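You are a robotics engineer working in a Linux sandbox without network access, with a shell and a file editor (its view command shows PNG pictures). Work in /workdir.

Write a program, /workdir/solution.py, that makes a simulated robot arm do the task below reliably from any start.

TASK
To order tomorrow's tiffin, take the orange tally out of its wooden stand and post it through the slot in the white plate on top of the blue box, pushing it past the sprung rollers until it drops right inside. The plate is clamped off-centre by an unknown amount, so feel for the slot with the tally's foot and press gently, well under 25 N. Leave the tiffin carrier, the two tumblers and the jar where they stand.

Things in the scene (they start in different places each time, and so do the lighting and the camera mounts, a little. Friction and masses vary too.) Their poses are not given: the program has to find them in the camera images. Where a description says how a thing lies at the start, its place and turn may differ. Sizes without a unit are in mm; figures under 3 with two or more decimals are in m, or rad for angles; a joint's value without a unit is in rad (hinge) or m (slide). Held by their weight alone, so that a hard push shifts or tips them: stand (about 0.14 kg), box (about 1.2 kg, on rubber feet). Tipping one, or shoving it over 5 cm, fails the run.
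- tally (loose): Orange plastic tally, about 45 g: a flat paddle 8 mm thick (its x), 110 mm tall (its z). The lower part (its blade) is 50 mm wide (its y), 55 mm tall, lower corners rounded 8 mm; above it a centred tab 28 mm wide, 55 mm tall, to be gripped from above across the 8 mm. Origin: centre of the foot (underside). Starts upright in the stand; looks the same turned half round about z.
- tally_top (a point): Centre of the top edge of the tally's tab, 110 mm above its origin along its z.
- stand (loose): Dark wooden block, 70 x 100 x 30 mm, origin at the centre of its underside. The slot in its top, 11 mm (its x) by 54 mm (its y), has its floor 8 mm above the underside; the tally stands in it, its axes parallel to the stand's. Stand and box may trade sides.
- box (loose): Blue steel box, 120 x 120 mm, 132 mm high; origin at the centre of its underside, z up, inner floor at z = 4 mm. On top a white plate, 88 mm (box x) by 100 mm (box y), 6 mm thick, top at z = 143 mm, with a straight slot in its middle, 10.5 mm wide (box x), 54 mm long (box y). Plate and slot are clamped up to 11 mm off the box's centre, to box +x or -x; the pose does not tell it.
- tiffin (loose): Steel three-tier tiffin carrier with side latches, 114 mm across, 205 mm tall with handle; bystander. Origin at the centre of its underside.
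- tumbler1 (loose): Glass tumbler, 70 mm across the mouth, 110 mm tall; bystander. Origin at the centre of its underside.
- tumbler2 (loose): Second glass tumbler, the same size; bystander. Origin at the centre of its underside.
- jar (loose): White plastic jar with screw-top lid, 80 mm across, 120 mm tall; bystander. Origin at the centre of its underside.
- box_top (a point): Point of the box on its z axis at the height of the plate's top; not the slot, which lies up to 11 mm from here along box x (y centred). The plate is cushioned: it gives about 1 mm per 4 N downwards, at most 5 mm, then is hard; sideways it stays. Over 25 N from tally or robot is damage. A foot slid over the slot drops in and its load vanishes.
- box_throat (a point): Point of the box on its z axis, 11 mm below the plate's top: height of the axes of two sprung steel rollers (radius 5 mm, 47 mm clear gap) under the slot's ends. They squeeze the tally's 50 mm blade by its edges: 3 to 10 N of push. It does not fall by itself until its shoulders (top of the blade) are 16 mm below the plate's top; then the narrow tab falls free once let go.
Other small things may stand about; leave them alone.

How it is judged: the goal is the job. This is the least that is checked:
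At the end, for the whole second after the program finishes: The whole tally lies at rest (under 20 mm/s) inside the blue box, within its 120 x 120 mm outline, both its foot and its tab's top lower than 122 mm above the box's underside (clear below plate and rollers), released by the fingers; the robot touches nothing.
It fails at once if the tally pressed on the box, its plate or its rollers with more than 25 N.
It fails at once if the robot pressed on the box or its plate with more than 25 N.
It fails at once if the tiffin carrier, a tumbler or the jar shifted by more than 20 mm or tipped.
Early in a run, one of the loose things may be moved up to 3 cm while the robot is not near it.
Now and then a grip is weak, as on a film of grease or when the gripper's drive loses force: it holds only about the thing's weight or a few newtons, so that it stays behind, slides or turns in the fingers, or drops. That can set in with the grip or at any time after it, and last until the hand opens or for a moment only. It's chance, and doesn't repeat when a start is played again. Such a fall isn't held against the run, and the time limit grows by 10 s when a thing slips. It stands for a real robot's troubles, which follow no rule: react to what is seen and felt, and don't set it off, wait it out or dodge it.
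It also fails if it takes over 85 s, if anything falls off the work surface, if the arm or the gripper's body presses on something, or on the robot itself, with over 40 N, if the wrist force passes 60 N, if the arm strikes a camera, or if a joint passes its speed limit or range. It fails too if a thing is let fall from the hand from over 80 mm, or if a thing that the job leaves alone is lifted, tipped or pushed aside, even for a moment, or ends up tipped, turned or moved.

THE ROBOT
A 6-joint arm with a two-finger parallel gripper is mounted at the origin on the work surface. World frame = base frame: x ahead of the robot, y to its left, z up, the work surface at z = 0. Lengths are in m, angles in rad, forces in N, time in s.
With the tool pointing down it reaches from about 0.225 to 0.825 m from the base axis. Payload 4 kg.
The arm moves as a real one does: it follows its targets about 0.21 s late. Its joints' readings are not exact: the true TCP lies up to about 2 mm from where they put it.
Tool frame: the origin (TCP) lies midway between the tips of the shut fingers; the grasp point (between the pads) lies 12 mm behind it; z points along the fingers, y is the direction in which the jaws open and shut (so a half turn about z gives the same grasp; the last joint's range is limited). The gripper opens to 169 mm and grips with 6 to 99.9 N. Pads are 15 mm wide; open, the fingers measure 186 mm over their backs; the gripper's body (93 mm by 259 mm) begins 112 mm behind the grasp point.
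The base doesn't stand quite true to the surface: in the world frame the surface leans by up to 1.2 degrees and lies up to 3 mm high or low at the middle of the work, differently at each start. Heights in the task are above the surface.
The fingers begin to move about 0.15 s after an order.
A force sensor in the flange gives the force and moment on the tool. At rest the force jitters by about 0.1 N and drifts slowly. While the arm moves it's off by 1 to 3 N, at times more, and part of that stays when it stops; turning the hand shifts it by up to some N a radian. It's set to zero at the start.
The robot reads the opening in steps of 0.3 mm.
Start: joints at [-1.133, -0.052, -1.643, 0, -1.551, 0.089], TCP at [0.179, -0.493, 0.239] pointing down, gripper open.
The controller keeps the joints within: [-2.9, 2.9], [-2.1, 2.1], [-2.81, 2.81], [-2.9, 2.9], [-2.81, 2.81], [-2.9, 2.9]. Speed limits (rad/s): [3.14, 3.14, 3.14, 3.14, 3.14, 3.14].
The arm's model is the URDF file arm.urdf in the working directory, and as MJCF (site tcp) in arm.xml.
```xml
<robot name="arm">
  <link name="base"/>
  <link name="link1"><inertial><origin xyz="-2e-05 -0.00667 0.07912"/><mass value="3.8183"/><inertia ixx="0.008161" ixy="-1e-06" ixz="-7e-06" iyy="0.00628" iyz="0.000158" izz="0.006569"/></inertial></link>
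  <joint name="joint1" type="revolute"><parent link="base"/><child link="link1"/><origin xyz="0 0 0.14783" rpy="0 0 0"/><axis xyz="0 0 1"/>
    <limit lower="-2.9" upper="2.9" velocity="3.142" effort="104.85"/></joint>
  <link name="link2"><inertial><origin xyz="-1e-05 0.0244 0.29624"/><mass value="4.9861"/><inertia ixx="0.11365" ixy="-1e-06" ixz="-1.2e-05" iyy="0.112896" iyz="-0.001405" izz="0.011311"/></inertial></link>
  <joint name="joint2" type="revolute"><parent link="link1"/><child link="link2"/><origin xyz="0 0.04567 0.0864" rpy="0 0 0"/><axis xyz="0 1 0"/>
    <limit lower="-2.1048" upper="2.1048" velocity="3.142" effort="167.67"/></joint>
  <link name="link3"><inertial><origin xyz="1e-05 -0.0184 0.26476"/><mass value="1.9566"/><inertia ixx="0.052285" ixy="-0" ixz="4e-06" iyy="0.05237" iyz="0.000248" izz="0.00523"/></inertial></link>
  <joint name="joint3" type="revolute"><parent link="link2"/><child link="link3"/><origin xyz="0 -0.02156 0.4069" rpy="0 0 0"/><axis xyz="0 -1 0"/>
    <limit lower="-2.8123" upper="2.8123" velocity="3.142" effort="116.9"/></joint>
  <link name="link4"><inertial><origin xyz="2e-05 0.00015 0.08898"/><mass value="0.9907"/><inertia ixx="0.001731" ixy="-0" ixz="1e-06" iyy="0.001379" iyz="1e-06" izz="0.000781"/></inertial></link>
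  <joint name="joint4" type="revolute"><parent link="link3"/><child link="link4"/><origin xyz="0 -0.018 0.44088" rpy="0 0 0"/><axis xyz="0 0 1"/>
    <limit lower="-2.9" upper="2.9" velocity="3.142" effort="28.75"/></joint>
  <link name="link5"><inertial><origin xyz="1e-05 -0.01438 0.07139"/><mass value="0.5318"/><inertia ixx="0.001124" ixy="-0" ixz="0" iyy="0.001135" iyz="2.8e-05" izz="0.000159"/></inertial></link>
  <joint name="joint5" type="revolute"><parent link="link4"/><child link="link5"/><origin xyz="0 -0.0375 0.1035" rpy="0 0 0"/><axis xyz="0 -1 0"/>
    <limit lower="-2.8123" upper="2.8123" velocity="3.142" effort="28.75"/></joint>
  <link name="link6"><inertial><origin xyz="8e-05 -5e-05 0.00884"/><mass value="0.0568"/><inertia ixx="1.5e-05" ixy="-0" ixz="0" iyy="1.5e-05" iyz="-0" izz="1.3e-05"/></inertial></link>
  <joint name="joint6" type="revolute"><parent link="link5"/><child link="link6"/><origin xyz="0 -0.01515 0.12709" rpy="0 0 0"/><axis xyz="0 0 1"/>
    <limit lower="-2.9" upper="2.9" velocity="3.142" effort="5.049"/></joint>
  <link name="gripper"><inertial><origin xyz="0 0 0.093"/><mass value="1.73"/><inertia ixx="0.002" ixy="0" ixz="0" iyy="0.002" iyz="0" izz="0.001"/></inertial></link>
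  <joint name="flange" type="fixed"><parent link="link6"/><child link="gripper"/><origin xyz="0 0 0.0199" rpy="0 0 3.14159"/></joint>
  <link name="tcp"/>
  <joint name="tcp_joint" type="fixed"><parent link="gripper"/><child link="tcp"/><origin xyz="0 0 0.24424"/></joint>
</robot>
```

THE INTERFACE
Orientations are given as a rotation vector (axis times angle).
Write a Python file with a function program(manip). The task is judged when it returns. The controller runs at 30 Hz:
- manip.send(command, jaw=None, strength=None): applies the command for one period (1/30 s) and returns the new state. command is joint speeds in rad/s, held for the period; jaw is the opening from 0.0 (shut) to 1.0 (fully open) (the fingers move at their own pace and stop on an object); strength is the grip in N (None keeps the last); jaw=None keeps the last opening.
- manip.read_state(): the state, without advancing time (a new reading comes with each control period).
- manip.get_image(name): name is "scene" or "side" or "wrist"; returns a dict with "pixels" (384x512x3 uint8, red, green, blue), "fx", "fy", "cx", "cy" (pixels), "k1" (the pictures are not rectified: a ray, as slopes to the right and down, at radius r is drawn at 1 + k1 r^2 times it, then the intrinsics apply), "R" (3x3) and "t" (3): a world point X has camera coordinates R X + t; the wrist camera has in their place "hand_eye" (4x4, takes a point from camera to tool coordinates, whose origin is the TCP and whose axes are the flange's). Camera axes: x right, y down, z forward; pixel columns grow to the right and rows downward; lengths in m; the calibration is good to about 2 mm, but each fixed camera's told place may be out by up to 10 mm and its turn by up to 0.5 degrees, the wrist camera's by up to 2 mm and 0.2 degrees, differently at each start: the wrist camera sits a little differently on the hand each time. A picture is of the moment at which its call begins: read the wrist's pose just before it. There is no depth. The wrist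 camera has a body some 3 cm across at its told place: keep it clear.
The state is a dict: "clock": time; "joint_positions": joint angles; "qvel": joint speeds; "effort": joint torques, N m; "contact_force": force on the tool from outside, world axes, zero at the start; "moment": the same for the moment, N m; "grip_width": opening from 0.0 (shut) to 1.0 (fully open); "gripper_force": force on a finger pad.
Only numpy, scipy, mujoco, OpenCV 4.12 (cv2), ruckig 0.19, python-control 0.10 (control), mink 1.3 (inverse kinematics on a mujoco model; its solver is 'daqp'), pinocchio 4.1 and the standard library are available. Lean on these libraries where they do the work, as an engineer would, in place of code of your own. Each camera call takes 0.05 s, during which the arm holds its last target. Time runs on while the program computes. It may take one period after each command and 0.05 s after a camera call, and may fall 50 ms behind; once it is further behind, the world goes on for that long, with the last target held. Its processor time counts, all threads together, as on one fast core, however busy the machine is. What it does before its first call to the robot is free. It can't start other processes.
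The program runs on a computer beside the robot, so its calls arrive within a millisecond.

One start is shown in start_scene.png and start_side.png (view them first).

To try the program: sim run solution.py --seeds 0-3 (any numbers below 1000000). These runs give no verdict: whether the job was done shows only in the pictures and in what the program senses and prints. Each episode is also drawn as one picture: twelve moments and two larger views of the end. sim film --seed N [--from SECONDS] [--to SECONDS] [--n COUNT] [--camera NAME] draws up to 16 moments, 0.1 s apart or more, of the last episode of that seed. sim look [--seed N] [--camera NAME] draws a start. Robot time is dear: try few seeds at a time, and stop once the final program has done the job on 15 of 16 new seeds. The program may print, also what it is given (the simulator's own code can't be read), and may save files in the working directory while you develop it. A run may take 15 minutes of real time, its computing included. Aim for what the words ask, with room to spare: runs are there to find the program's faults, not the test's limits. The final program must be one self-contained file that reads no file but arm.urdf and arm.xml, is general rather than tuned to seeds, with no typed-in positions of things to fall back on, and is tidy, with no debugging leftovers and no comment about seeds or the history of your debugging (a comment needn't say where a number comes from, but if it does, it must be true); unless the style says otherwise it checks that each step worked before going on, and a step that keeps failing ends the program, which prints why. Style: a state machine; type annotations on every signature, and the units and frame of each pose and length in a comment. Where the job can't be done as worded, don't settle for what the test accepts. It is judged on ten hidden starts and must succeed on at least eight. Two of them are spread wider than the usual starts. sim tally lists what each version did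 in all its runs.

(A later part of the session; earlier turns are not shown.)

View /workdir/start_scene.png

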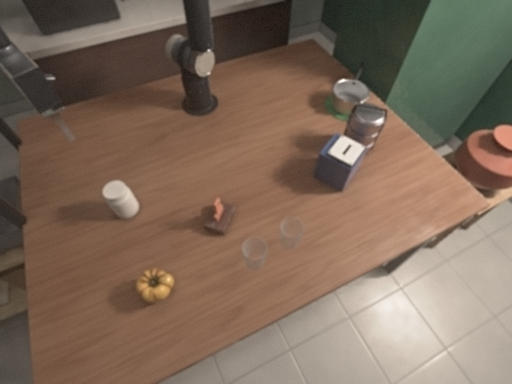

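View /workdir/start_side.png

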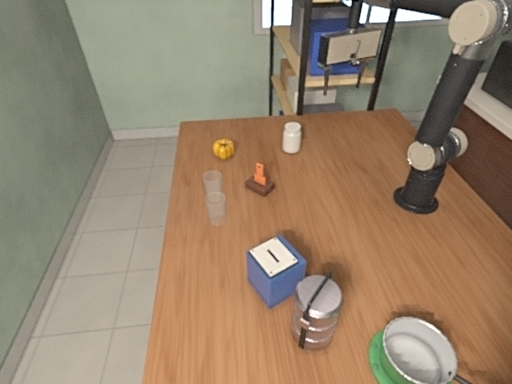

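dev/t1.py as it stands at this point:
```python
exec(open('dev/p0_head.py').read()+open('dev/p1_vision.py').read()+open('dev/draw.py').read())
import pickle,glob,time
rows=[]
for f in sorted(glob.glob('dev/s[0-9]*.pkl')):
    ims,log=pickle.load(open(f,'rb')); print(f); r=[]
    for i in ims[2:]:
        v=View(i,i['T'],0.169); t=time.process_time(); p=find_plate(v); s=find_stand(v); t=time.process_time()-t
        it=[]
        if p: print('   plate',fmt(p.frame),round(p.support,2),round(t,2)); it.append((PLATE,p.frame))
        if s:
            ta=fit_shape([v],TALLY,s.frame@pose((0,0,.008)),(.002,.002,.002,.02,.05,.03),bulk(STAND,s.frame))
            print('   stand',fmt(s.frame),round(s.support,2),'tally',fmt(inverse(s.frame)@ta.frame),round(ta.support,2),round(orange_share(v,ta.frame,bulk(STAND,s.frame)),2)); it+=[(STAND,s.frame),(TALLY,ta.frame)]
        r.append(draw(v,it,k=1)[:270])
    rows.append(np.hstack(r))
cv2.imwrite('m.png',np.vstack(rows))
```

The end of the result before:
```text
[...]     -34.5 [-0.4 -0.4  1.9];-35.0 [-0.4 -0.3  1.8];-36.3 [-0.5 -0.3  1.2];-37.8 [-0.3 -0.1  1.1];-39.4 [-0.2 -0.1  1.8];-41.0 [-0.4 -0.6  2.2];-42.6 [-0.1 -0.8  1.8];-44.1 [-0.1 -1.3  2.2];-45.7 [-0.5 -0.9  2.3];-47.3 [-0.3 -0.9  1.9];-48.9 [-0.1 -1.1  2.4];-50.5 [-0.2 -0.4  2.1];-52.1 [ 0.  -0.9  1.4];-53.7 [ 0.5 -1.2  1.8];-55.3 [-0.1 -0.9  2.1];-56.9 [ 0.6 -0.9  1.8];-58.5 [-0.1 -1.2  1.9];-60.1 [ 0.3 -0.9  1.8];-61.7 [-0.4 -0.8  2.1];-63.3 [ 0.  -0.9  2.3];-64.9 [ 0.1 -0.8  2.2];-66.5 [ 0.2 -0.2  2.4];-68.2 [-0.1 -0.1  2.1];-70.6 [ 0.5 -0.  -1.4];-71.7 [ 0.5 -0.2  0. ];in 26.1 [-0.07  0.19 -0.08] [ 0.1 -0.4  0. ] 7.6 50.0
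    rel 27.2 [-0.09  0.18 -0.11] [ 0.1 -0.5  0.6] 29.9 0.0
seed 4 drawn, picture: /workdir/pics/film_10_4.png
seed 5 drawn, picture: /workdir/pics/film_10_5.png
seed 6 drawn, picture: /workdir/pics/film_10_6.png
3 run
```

```bash
cd /workdir; cat > dev/t2.py <<'E'
exec(open('dev/p0_head.py').read()+open('dev/p1_vision.py').read()+open('dev/draw.py').read())
import pickle,glob,time
def mk(d,gap):
    v=View.__new__(View); v.__dict__.update(d); v.fingers=[block((0, side * (gap / 2 + 0.006), -0.049), (0.019, 0.0135, 0.102)).placed(v.tool) for side in (-1, 1)]; return v
rows=[]
for f in sorted(glob.glob('dev/c[0-9]*.pkl')):
    out,p,s,t=pickle.load(open(f,'rb')); print(f,'P',fmt(p),'S',fmt(s),'T',fmt(inverse(s)@t)); r=[]; seat=None
    for tag,d,gap in out:
        v=mk(d,gap); it=[]; bl=[]
        if tag in('stand','pre'):
            a=fit_shape([v],STAND,s,UPRIGHT_SPREAD); b=fit_shape([v],TALLY,t,(.002,.002,.002,.02,.05,.03),bulk(STAND,s),(3,3,2,2))
            print(tag,fmt(inverse(s)@a.frame),round(a.support,2),fmt(inverse(t)@b.frame),round(b.support,2)); it=[(STAND,a.frame),(TALLY,b.frame)]; bl=bulk(STAND,s)
            seat=inverse(v.tool)@b.frame
        if tag in('grip','lift','high','over','in'):
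            bl=bulk(STAND,s)+bulk(PLATE,p)
            b=fit_shape([v],TALLY,v.tool@seat,(.002,.003,.005,.03,.005,.005),bl,(4,3,2,2)); it=[(TALLY,b.frame)]
            print(tag,fmt(inverse(v.tool)@b.frame@pose(rotvec=(0,np.pi,0))),round(b.support,2),round(orange_share(v,b.frame,bl),2))
            if tag in('over','in'):
                a=fit_shape([v],PLATE,p,UPRIGHT_SPREAD,bulk(TALLY,b.frame)); print('      plate',fmt(inverse(p)@a.frame),round(a.support,2),'foot in slot',fmt(inverse(a.frame)@b.frame)); it.append((PLATE,a.frame))
        if tag not in('survey',): r.append(draw(v,it,bl,k=3,crop=(250,195,100,150)))
    rows.append(np.hstack([r[i] for i in (3,4,5,7,9,10,12,13)]))
cv2.imwrite('m.png',np.vstack(rows))
E
python3 dev/t2.py
```

View /workdir/m.png

View /workdir/pics/film_10_5.png

```text
dev/c4719.pkl P [472.0, -103.6, 142.4, -0.0, 0.0, 154.4] S [442.8, 246.3, -2.1, -0.1, 0.1, 169.2] T [-0.4, 1.1, 12.0, -0.5, 0.2, -2.7]
stand [0.2, -0.0, -1.1, 0.0, 0.0, 0.1] 0.88 [-0.4, -0.6, 0.2, -0.3, 0.4, -0.3] 0.84
stand [-0.3, -0.2, 0.0, -0.0, 0.0, -0.4] 1.0 [0.1, -0.5, -0.2, -0.3, -0.4, 0.2] 0.81
stand [-0.1, -0.8, -1.4, 0.0, 0.0, -0.0] 0.92 [-0.1, 0.3, 0.8, 0.1, 0.1, -0.4] 0.93
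pre [-0.2, -0.0, -1.1, -0.0, -0.0, -0.1] 0.9 [0.0, -0.2, 0.0, -0.1, -0.2, 0.2] 0.99
grip [-0.8, 1.0, 84.7, 1.0, 0.1, -90.3] 0.85 1.0
lift [-0.6, 1.3, 84.9, 0.8, 0.0, -90.3] 0.81 1.0
high [-0.4, 1.3, 84.1, 0.8, 0.0, -90.3] 0.91 1.0
over [-0.8, 1.0, 87.6, 0.6, 0.1, -90.3] 1.0 0.89
      plate [0.4, 0.0, 1.1, -0.1, -0.1, -0.2] 0.92 foot in slot [1.2, -2.7, 33.7, -0.5, 0.2, 0.7]
over [-0.5, 0.9, 85.8, 0.7, 0.2, -90.3] 0.89 0.86
      plate [0.4, 0.1, 0.3, -0.0, -0.1, -0.3] 0.88 foot in slot [0.2, 0.2, 8.8, -0.6, 0.3, 0.5]
in [-0.0, 0.9, 81.8, 0.9, 0.4, -90.3] 0.78 0.86
      plate [0.4, -0.1, 0.0, -0.0, 0.0, -0.2] 0.94 foot in slot [0.5, -0.1, -7.3, -0.9, 0.3, 0.6]
in [0.0, 0.7, 84.4, 0.5, 0.3, -90.3] 0.68 0.94
      plate [0.4, 0.0, -0.6, -0.0, 0.0, -0.2] 0.92 foot in slot [0.2, -0.2, -33.2, -0.5, 0.3, 0.6]
in [-0.4, -0.2, 84.7, 0.8, 0.1, -90.3] 0.7 1.0
      plate [0.2, -0.1, -1.0, -0.0, 0.0, -0.2] 0.85 foot in slot [-0.2, -0.6, -73.2, -0.7, 0.1, 0.5]
dev/c6011.pkl P [601.2, 156.6, 148.1, -0.0, -0.1, 170.7] S [656.3, -263.3, -2.7, 0.0, -0.0, 10.5] T [0.5, 1.9, 11.7, 0.7, 1.1, 0.3]
stand [-0.2, 0.1, -0.2, 0.0, 0.0, -0.1] 0.98 [-0.1, 0.3, 0.5, 0.1, -0.1, -0.0] 1.0
stand [-0.0, -0.4, 0.0, -0.0, 0.0, 0.3] 1.0 [-0.0, -0.1, 0.4, 0.2, -0.1, 0.3] 0.81
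stand [0.2, -0.2, -0.9, -0.0, -0.0, 0.2] 0.95 [-0.2, 0.4, 0.5, 0.2, 0.2, -0.3] 1.0
pre [0.4, 0.0, -0.5, 0.0, -0.0, 0.0] 0.9 [0.3, 0.5, 1.3, 0.2, -0.0, -0.2] 1.0
grip [0.6, 0.2, 82.0, -0.8, 0.6, -89.7] 0.97 1.0
lift [0.6, 0.2, 80.5, -0.6, 0.7, -89.7] 0.97 1.0
high [0.5, 0.3, 80.8, -0.7, 0.7, -89.7] 0.91 1.0
over [0.0, 0.2, 83.6, -0.7, 0.7, -89.7] 0.83 0.92
      plate [0.1, 0.1, 2.1, -0.0, -0.0, 0.0] 0.95 foot in slot [-0.5, -0.0, 31.3, 0.7, 0.7, 179.7]
over [0.4, 0.0, 80.6, -0.4, 1.0, -89.8] 0.81 0.83
      plate [-0.1, -0.0, 1.7, 0.0, -0.1, -0.0] 0.94 foot in slot [-0.0, -0.3, 12.6, 0.4, 0.8, 179.8]
in [1.4, -0.1, 79.6, -0.8, 1.0, -89.8] 0.74 0.83
      plate [-0.2, 0.2, 1.4, 0.0, -0.1, -0.2] 1.0 foot in slot [0.3, -1.7, -6.4, 0.9, 0.9, -180.0]
in [-0.1, -0.3, 80.3, -0.1, 1.1, -89.8] 0.72 0.91
      plate [-0.3, 0.1, 0.9, -0.0, -0.1, -0.1] 0.99 foot in slot [0.6, -0.1, -30.6, 0.1, 1.0, 179.9]
in [0.5, -0.6, 84.0, -0.9, 1.1, -89.8] 0.85 0.97
      plate [-0.4, -0.0, 0.8, -0.0, -0.1, -0.2] 0.85 foot in slot [1.0, -0.7, -74.3, 1.0, 1.0, -180.0]
dev/c6434.pkl P [643.4, 92.0, 144.9, -0.0, -0.0, 161.9] S [586.7, -254.8, 1.4, -0.1, 0.2, 158.7] T [-0.1, -0.2, 8.8, 0.2, -1.1, 0.9]
stand [0.2, 0.3, -1.0, -0.0, 0.1, 0.1] 0.91 [0.1, -0.3, 0.3, -0.1, 0.1, -0.2] 0.96
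stand [-0.1, 0.8, 0.1, -0.0, 0.0, 0.4] 0.88 [-0.0, -0.1, 0.5, -0.3, 0.1, -0.0] 0.82
stand [-0.4, -0.9, 2.3, -0.0, 0.1, 0.1] 0.95 [0.0, -0.2, 0.2, 0.0, -0.1, -0.1] 0.99
pre [-0.6, -0.0, 0.9, -0.0, -0.0, 0.6] 0.8 [-0.4, 0.2, 0.9, 0.0, 0.0, -0.3] 0.98
grip [-0.3, -0.1, 80.6, -0.4, -0.6, 90.4] 0.95 1.0
lift [0.1, -0.1, 80.8, -0.2, -0.5, 90.4] 0.94 1.0
high [0.1, -0.1, 81.6, -0.2, -0.5, 90.4] 1.0 1.0
over [0.6, 0.8, 77.5, -0.5, -0.5, 90.4] 0.79 0.94
      plate [0.1, 0.3, 1.6, 0.0, -0.1, 0.1] 1.0 foot in slot [-0.6, 0.5, 40.5, 0.6, -0.5, -0.6]
over [-0.4, -0.5, 84.4, -0.0, -0.9, 90.3] 0.89 0.94
      plate [0.0, 0.3, 1.4, -0.0, -0.0, 0.0] 0.88 foot in slot [0.4, 0.0, 9.4, 0.1, -0.7, -0.3]
in [-1.0, -0.5, 83.7, -0.4, -0.8, 90.3] 0.84 0.95
      plate [-0.1, 0.1, 1.2, 0.0, -0.0, -0.1] 0.99 foot in slot [0.7, 0.8, -10.4, 0.4, -0.8, -0.3]
in [-1.3, -0.6, 85.8, -0.3, -0.9, 90.3] 0.81 0.98
      plate [-0.2, -0.1, 0.5, -0.0, -0.1, 0.1] 0.99 foot in slot [0.9, 1.5, -35.7, 0.3, -0.8, -0.4]
in [-0.1, -0.6, 83.3, -0.1, -0.8, 90.3] 0.76 1.0
      plate [-0.3, -0.1, 0.4, 0.0, 0.0, -0.0] 0.98 foot in slot [1.2, -0.3, -73.2, 0.0, -0.8, -0.3]
```

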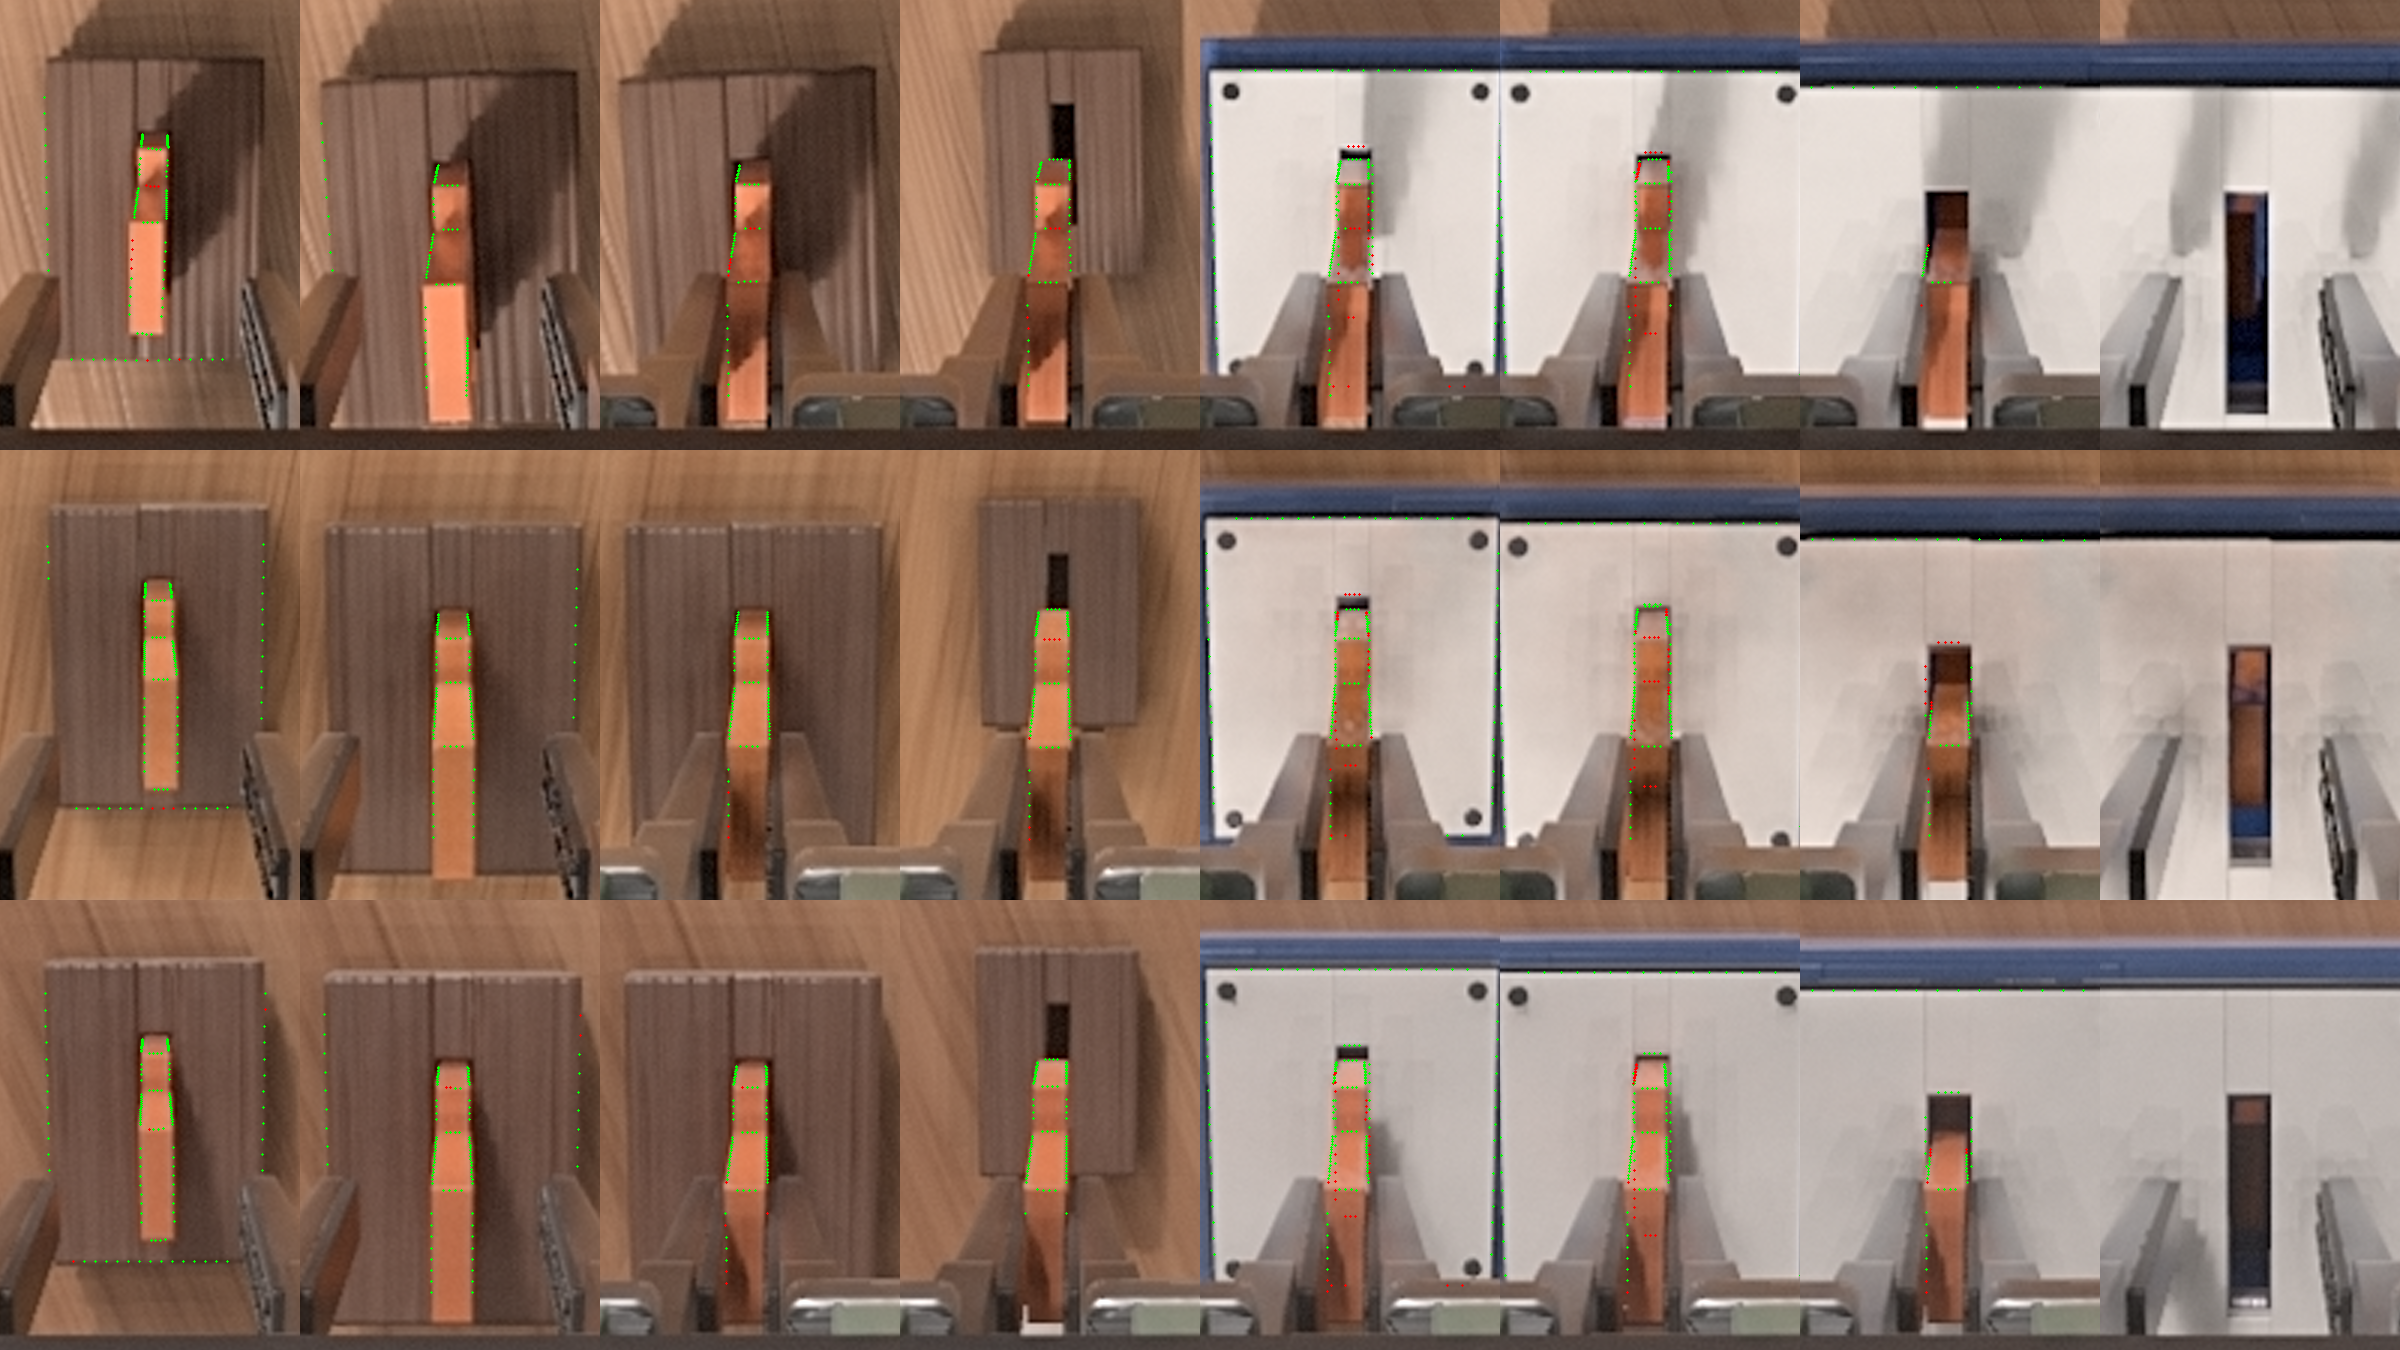

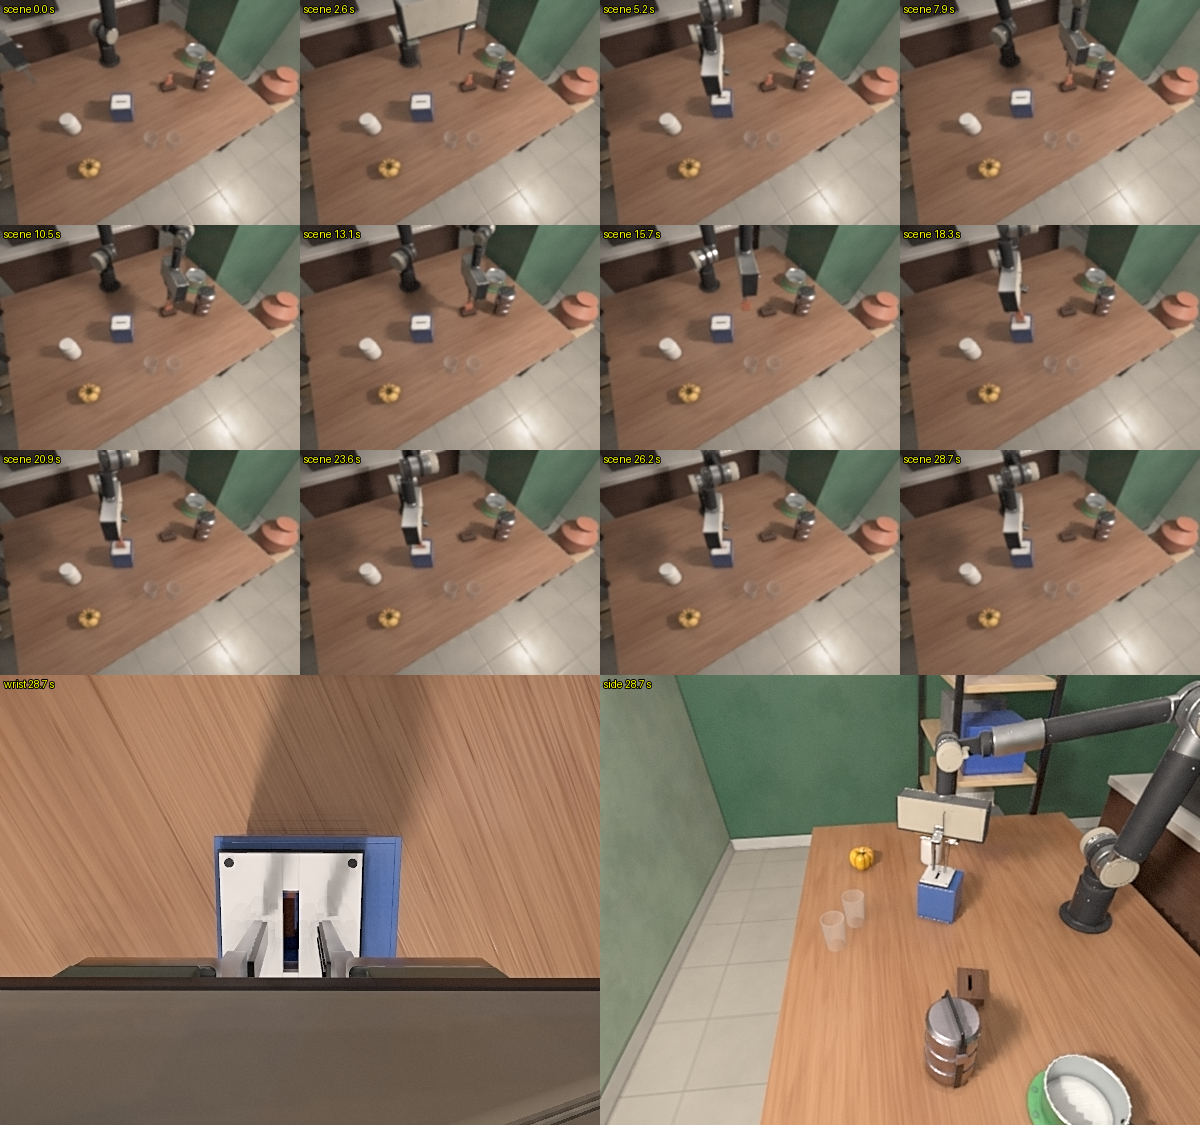

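```bash
cd /workdir; cat > dev/p1b_seat.py <<'E'

# A "seat" is the tally's pose in the tool frame. In the usual one the pads hold the tab's faces
# and the foot points along the fingers.
GRIP_DEPTH = 0.023  # of the fingertips below the tab's top, m
USUAL_SEAT = pose((0, 0, TALLY_TALL - GRIP_DEPTH), np.pi * np.sqrt([0.5, 0.5, 0]))
PAD_CENTRE = pose((0, 0, -0.010))  # in the tool frame: where a slipping tally pivots
# Middles of the short edges across the tally's thickness, m in its frame.
RUNGS = np.array([(0, side * y, z) for side in (1, -1) for y, z in (
    (TAB_WIDE / 2, TALLY_TALL), (TAB_WIDE / 2, BLADE_TALL), (BLADE_WIDE / 2, BLADE_TALL),
    (BLADE_WIDE / 2, BLADE_CORNER - 0.001))])


def measure_slip(view: View, seat: Array, blocks: Sequence[Block]) -> Array:
    """The seat of a tally held by its faces, after any sliding and turning between the pads.

    The camera sees such a tally edge on, so only the edges across its thickness tell."""
    rows = cv2.blur(view.pixels, (7, 1))
    strength = np.linalg.norm(cv2.Sobel(rows, cv2.CV_32F, 0, 1, ksize=1), axis=2)
    ridges = (strength / (cv2.dilate(strength, np.ones((5, 1))) + 5)) ** 2

    slides, turns = (grid.ravel() for grid in np.meshgrid(np.arange(-50, 26) * 0.001, np.arange(-50, 51) * 0.008))
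    moves = np.tile(np.eye(4), (len(turns), 1, 1))
    moves[:, :3, :3] = Rotation.from_rotvec(np.outer(turns, (0, 1, 0))).as_matrix()
    moves[:, :3, 3] = moves[:, :3, 2] * slides[:, None]
    seats = PAD_CENTRE @ moves @ inverse(PAD_CENTRE) @ seat
    frames = view.tool @ seats
    points = (RUNGS @ np.swapaxes(frames[:, :3, :3], 1, 2) + frames[:, None, :3, 3]).reshape(-1, 3)
    pixels = view.project(points)
    seen = view.in_frame(pixels)
    for part in blocks:
        seen &= ~part.hides(view.eye, points)
    eyes = np.repeat((inverse(frames) @ np.r_[view.eye, 1])[:, :3], len(RUNGS), 0)
    for part in TALLY.blocks:
        seen &= ~part.hides(eyes, np.tile(RUNGS, (len(seats), 1)))
    evidence = cv2.remap(ridges, pixels.reshape(len(seats), -1, 2).astype(np.float32), None, cv2.INTER_LINEAR)
    score = ((evidence - 0.15) * seen.reshape(evidence.shape)).sum(1)
    score -= 0.12 * np.log1p((slides / 0.004) ** 2 + (turns / 0.03) ** 2)
    score[seats[:, 2, 3] > TALLY_TALL] = -np.inf  # the tab would be out of the fingers
    return seats[score.argmax()]

E
cat > dev/t3.py <<'E'
exec(open('dev/p0_head.py').read()+open('dev/p1_vision.py').read()+open('dev/p1b_seat.py').read()+open('dev/draw.py').read())
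import pickle,glob,time
def mk(d,gap):
    v=View.__new__(View); v.__dict__.update(d); v.fingers=[block((0, side * (gap / 2 + 0.006), -0.049), (0.019, 0.0135, 0.102)).placed(v.tool) for side in (-1, 1)]; return v
for f in sorted(glob.glob('dev/c[0-9]*.pkl')):
    out,p,s,t=pickle.load(open(f,'rb')); print(f)
    for tag,d,gap in out:
        v=mk(d,gap); bl=bulk(STAND,s)+bulk(PLATE,p)
        if tag=='grip':
            seat=inverse(v.tool)@fit_shape([v],TALLY,v.tool@shifted(USUAL_SEAT,(0,0,-.003)),(.003,.001,.0005,.01,.001,.003),bl,(4,3,2,2)).frame
            print(fmt(inverse(USUAL_SEAT)@seat))
        if tag in('grip','lift','high','over','in'):
            r=[]
            for sl,th in((0,0),(.012,0),(-.015,0),(.02,.15),(-.01,-.2)):
                t0=time.process_time()
                m=measure_slip(v,PAD_CENTRE@pose((0,0,sl))@pose(rotvec=(0,th,0))@inverse(PAD_CENTRE)@seat,bl) if th==0 else measure_slip(v,PAD_CENTRE@pose(rotvec=(0,th,0))@pose((0,0,sl))@inverse(PAD_CENTRE)@seat,bl)
                e=fmt(inverse(seat)@m); r.append((e[1],e[2],e[3]))
            print(tag,r,round(time.process_time()-t0,2))
E
OMP_NUM_THREADS=1 python3 dev/t3.py
```

```text
dev/c4719.pkl
[1.1, 0.0, 3.0, -0.6, 0.0, 0.0]
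grip [(7.1, -3.7, 4.1), (3.5, -12.9, 1.8), (1.9, 38.1, 2.3), (18.0, -11.4, 9.1), (-13.8, 16.9, -9.2)] 0.07
lift [(-0.8, -0.0, -0.5), (-0.8, -0.0, -0.5), (-0.8, -0.0, -0.5), (58.1, -3.6, 30.6), (-15.5, 12.3, -10.5)] 0.08
high [(-0.8, -0.0, -0.5), (-0.8, -0.0, -0.5), (-0.8, -0.0, -0.5), (15.4, -19.8, 7.7), (-11.4, -14.1, -8.7)] 0.07
over [(-0.8, -0.0, -0.5), (-0.8, -0.0, -0.5), (-0.8, -0.0, -0.5), (5.9, -24.8, 3.1), (-0.3, 4.1, -0.9)] 0.08
over [(-0.8, -0.0, -0.5), (-0.8, -0.0, -0.5), (-0.8, -0.0, -0.5), (29.8, 19.5, 18.2), (-0.3, 4.1, -0.9)] 0.08
in [(28.7, 2.7, 17.4), (28.7, 2.7, 17.4), (-1.7, 40.0, -1.4), (28.7, 9.7, 16.4), (-15.5, 10.3, -10.5)] 0.08
in [(-0.0, 0.0, -0.0), (5.3, -12.8, 2.8), (-10.0, 39.8, -10.1), (38.6, -9.8, 20.1), (0.2, 5.1, -0.5)] 0.08
in [(-10.1, 21.6, -7.8), (-10.1, 21.6, -7.8), (1.9, 65.1, 5.0), (33.0, 19.8, 20.5), (-19.1, 29.1, -13.3)] 0.08
dev/c6011.pkl
[0.8, -0.1, 3.0, 0.6, 0.0, 0.0]
grip [(0.8, -0.0, 0.5), (0.8, -0.0, 0.5), (0.8, -0.0, 0.5), (29.8, 31.4, 19.6), (1.2, 4.1, -0.0)] 0.08
lift [(0.0, 0.0, -0.0), (0.0, 0.0, -0.0), (0.0, 0.0, -0.0), (45.0, 7.2, 26.0), (0.5, 4.1, -0.5)] 0.07
high [(0.0, 2.0, -0.0), (0.0, 2.0, -0.0), (0.0, 2.0, -0.0), (39.4, -2.8, 21.4), (0.3, 5.1, -0.5)] 0.09
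over [(0.0, 0.0, -0.0), (0.0, 0.0, -0.0), (0.0, 1.0, -0.0), (28.3, -25.9, 14.1), (0.3, 5.1, -0.5)] 0.07
over [(0.0, 0.0, -0.0), (0.0, 0.0, -0.0), (6.1, 11.1, 4.1), (0.8, -18.0, 0.3), (0.3, 5.1, -0.5)] 0.07
in [(-0.8, 0.0, -0.5), (-0.8, 0.0, -0.5), (2.9, 7.0, 1.8), (28.9, 9.0, 16.4), (-0.4, 5.1, -0.9)] 0.08
in [(-0.8, 0.0, -0.5), (29.8, 20.4, 22.0), (-6.4, 60.8, -11.9), (29.3, 28.0, 18.7), (-12.8, 16.1, -8.7)] 0.07
in [(39.0, -18.8, 19.3), (39.0, -18.8, 19.3), (-10.5, 24.0, -8.7), (34.7, -22.2, 17.3), (-18.5, 28.5, -13.3)] 0.08
dev/c6434.pkl
[0.3, -0.5, 3.0, -0.0, 0.0, 0.0]
grip [(-1.5, 0.0, -0.9), (-1.5, 0.0, -0.9), (-1.5, 0.0, -0.9), (29.2, 27.2, 18.7), (-15.8, 35.5, -10.5)] 0.07
lift [(-0.0, 0.0, 0.0), (-0.0, 0.0, 0.0), (-0.0, 0.0, 0.0), (28.0, 10.0, 15.9), (0.5, 4.1, -0.5)] 0.07
high [(-0.0, 0.0, 0.0), (0.0, -1.0, 0.0), (-0.0, 0.0, 0.0), (19.6, 13.8, 10.4), (0.5, 4.1, -0.5)] 0.08
over [(0.0, -1.0, 0.0), (0.0, -1.0, 0.0), (0.0, -1.0, 0.0), (31.5, -4.3, 16.8), (0.5, 4.1, -0.5)] 0.07
over [(0.0, -1.0, 0.0), (0.0, -1.0, 0.0), (0.0, -1.0, 0.0), (30.0, 10.7, 17.3), (0.5, 4.1, -0.5)] 0.06
in [(2.8, 5.0, 1.8), (2.8, 5.0, 1.8), (2.8, 5.0, 1.8), (28.9, 8.3, 16.4), (0.5, 4.1, -0.5)] 0.07
in [(-0.8, -1.0, -0.5), (-0.8, -1.0, -0.5), (-0.8, -1.0, -0.5), (15.3, -17.0, 7.7), (0.5, 4.1, -0.5)] 0.07
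in [(7.9, 18.4, 6.0), (7.9, 18.4, 6.0), (7.9, 18.4, 6.0), (35.6, -4.0, 19.1), (-20.5, 35.0, -15.1)] 0.07
```

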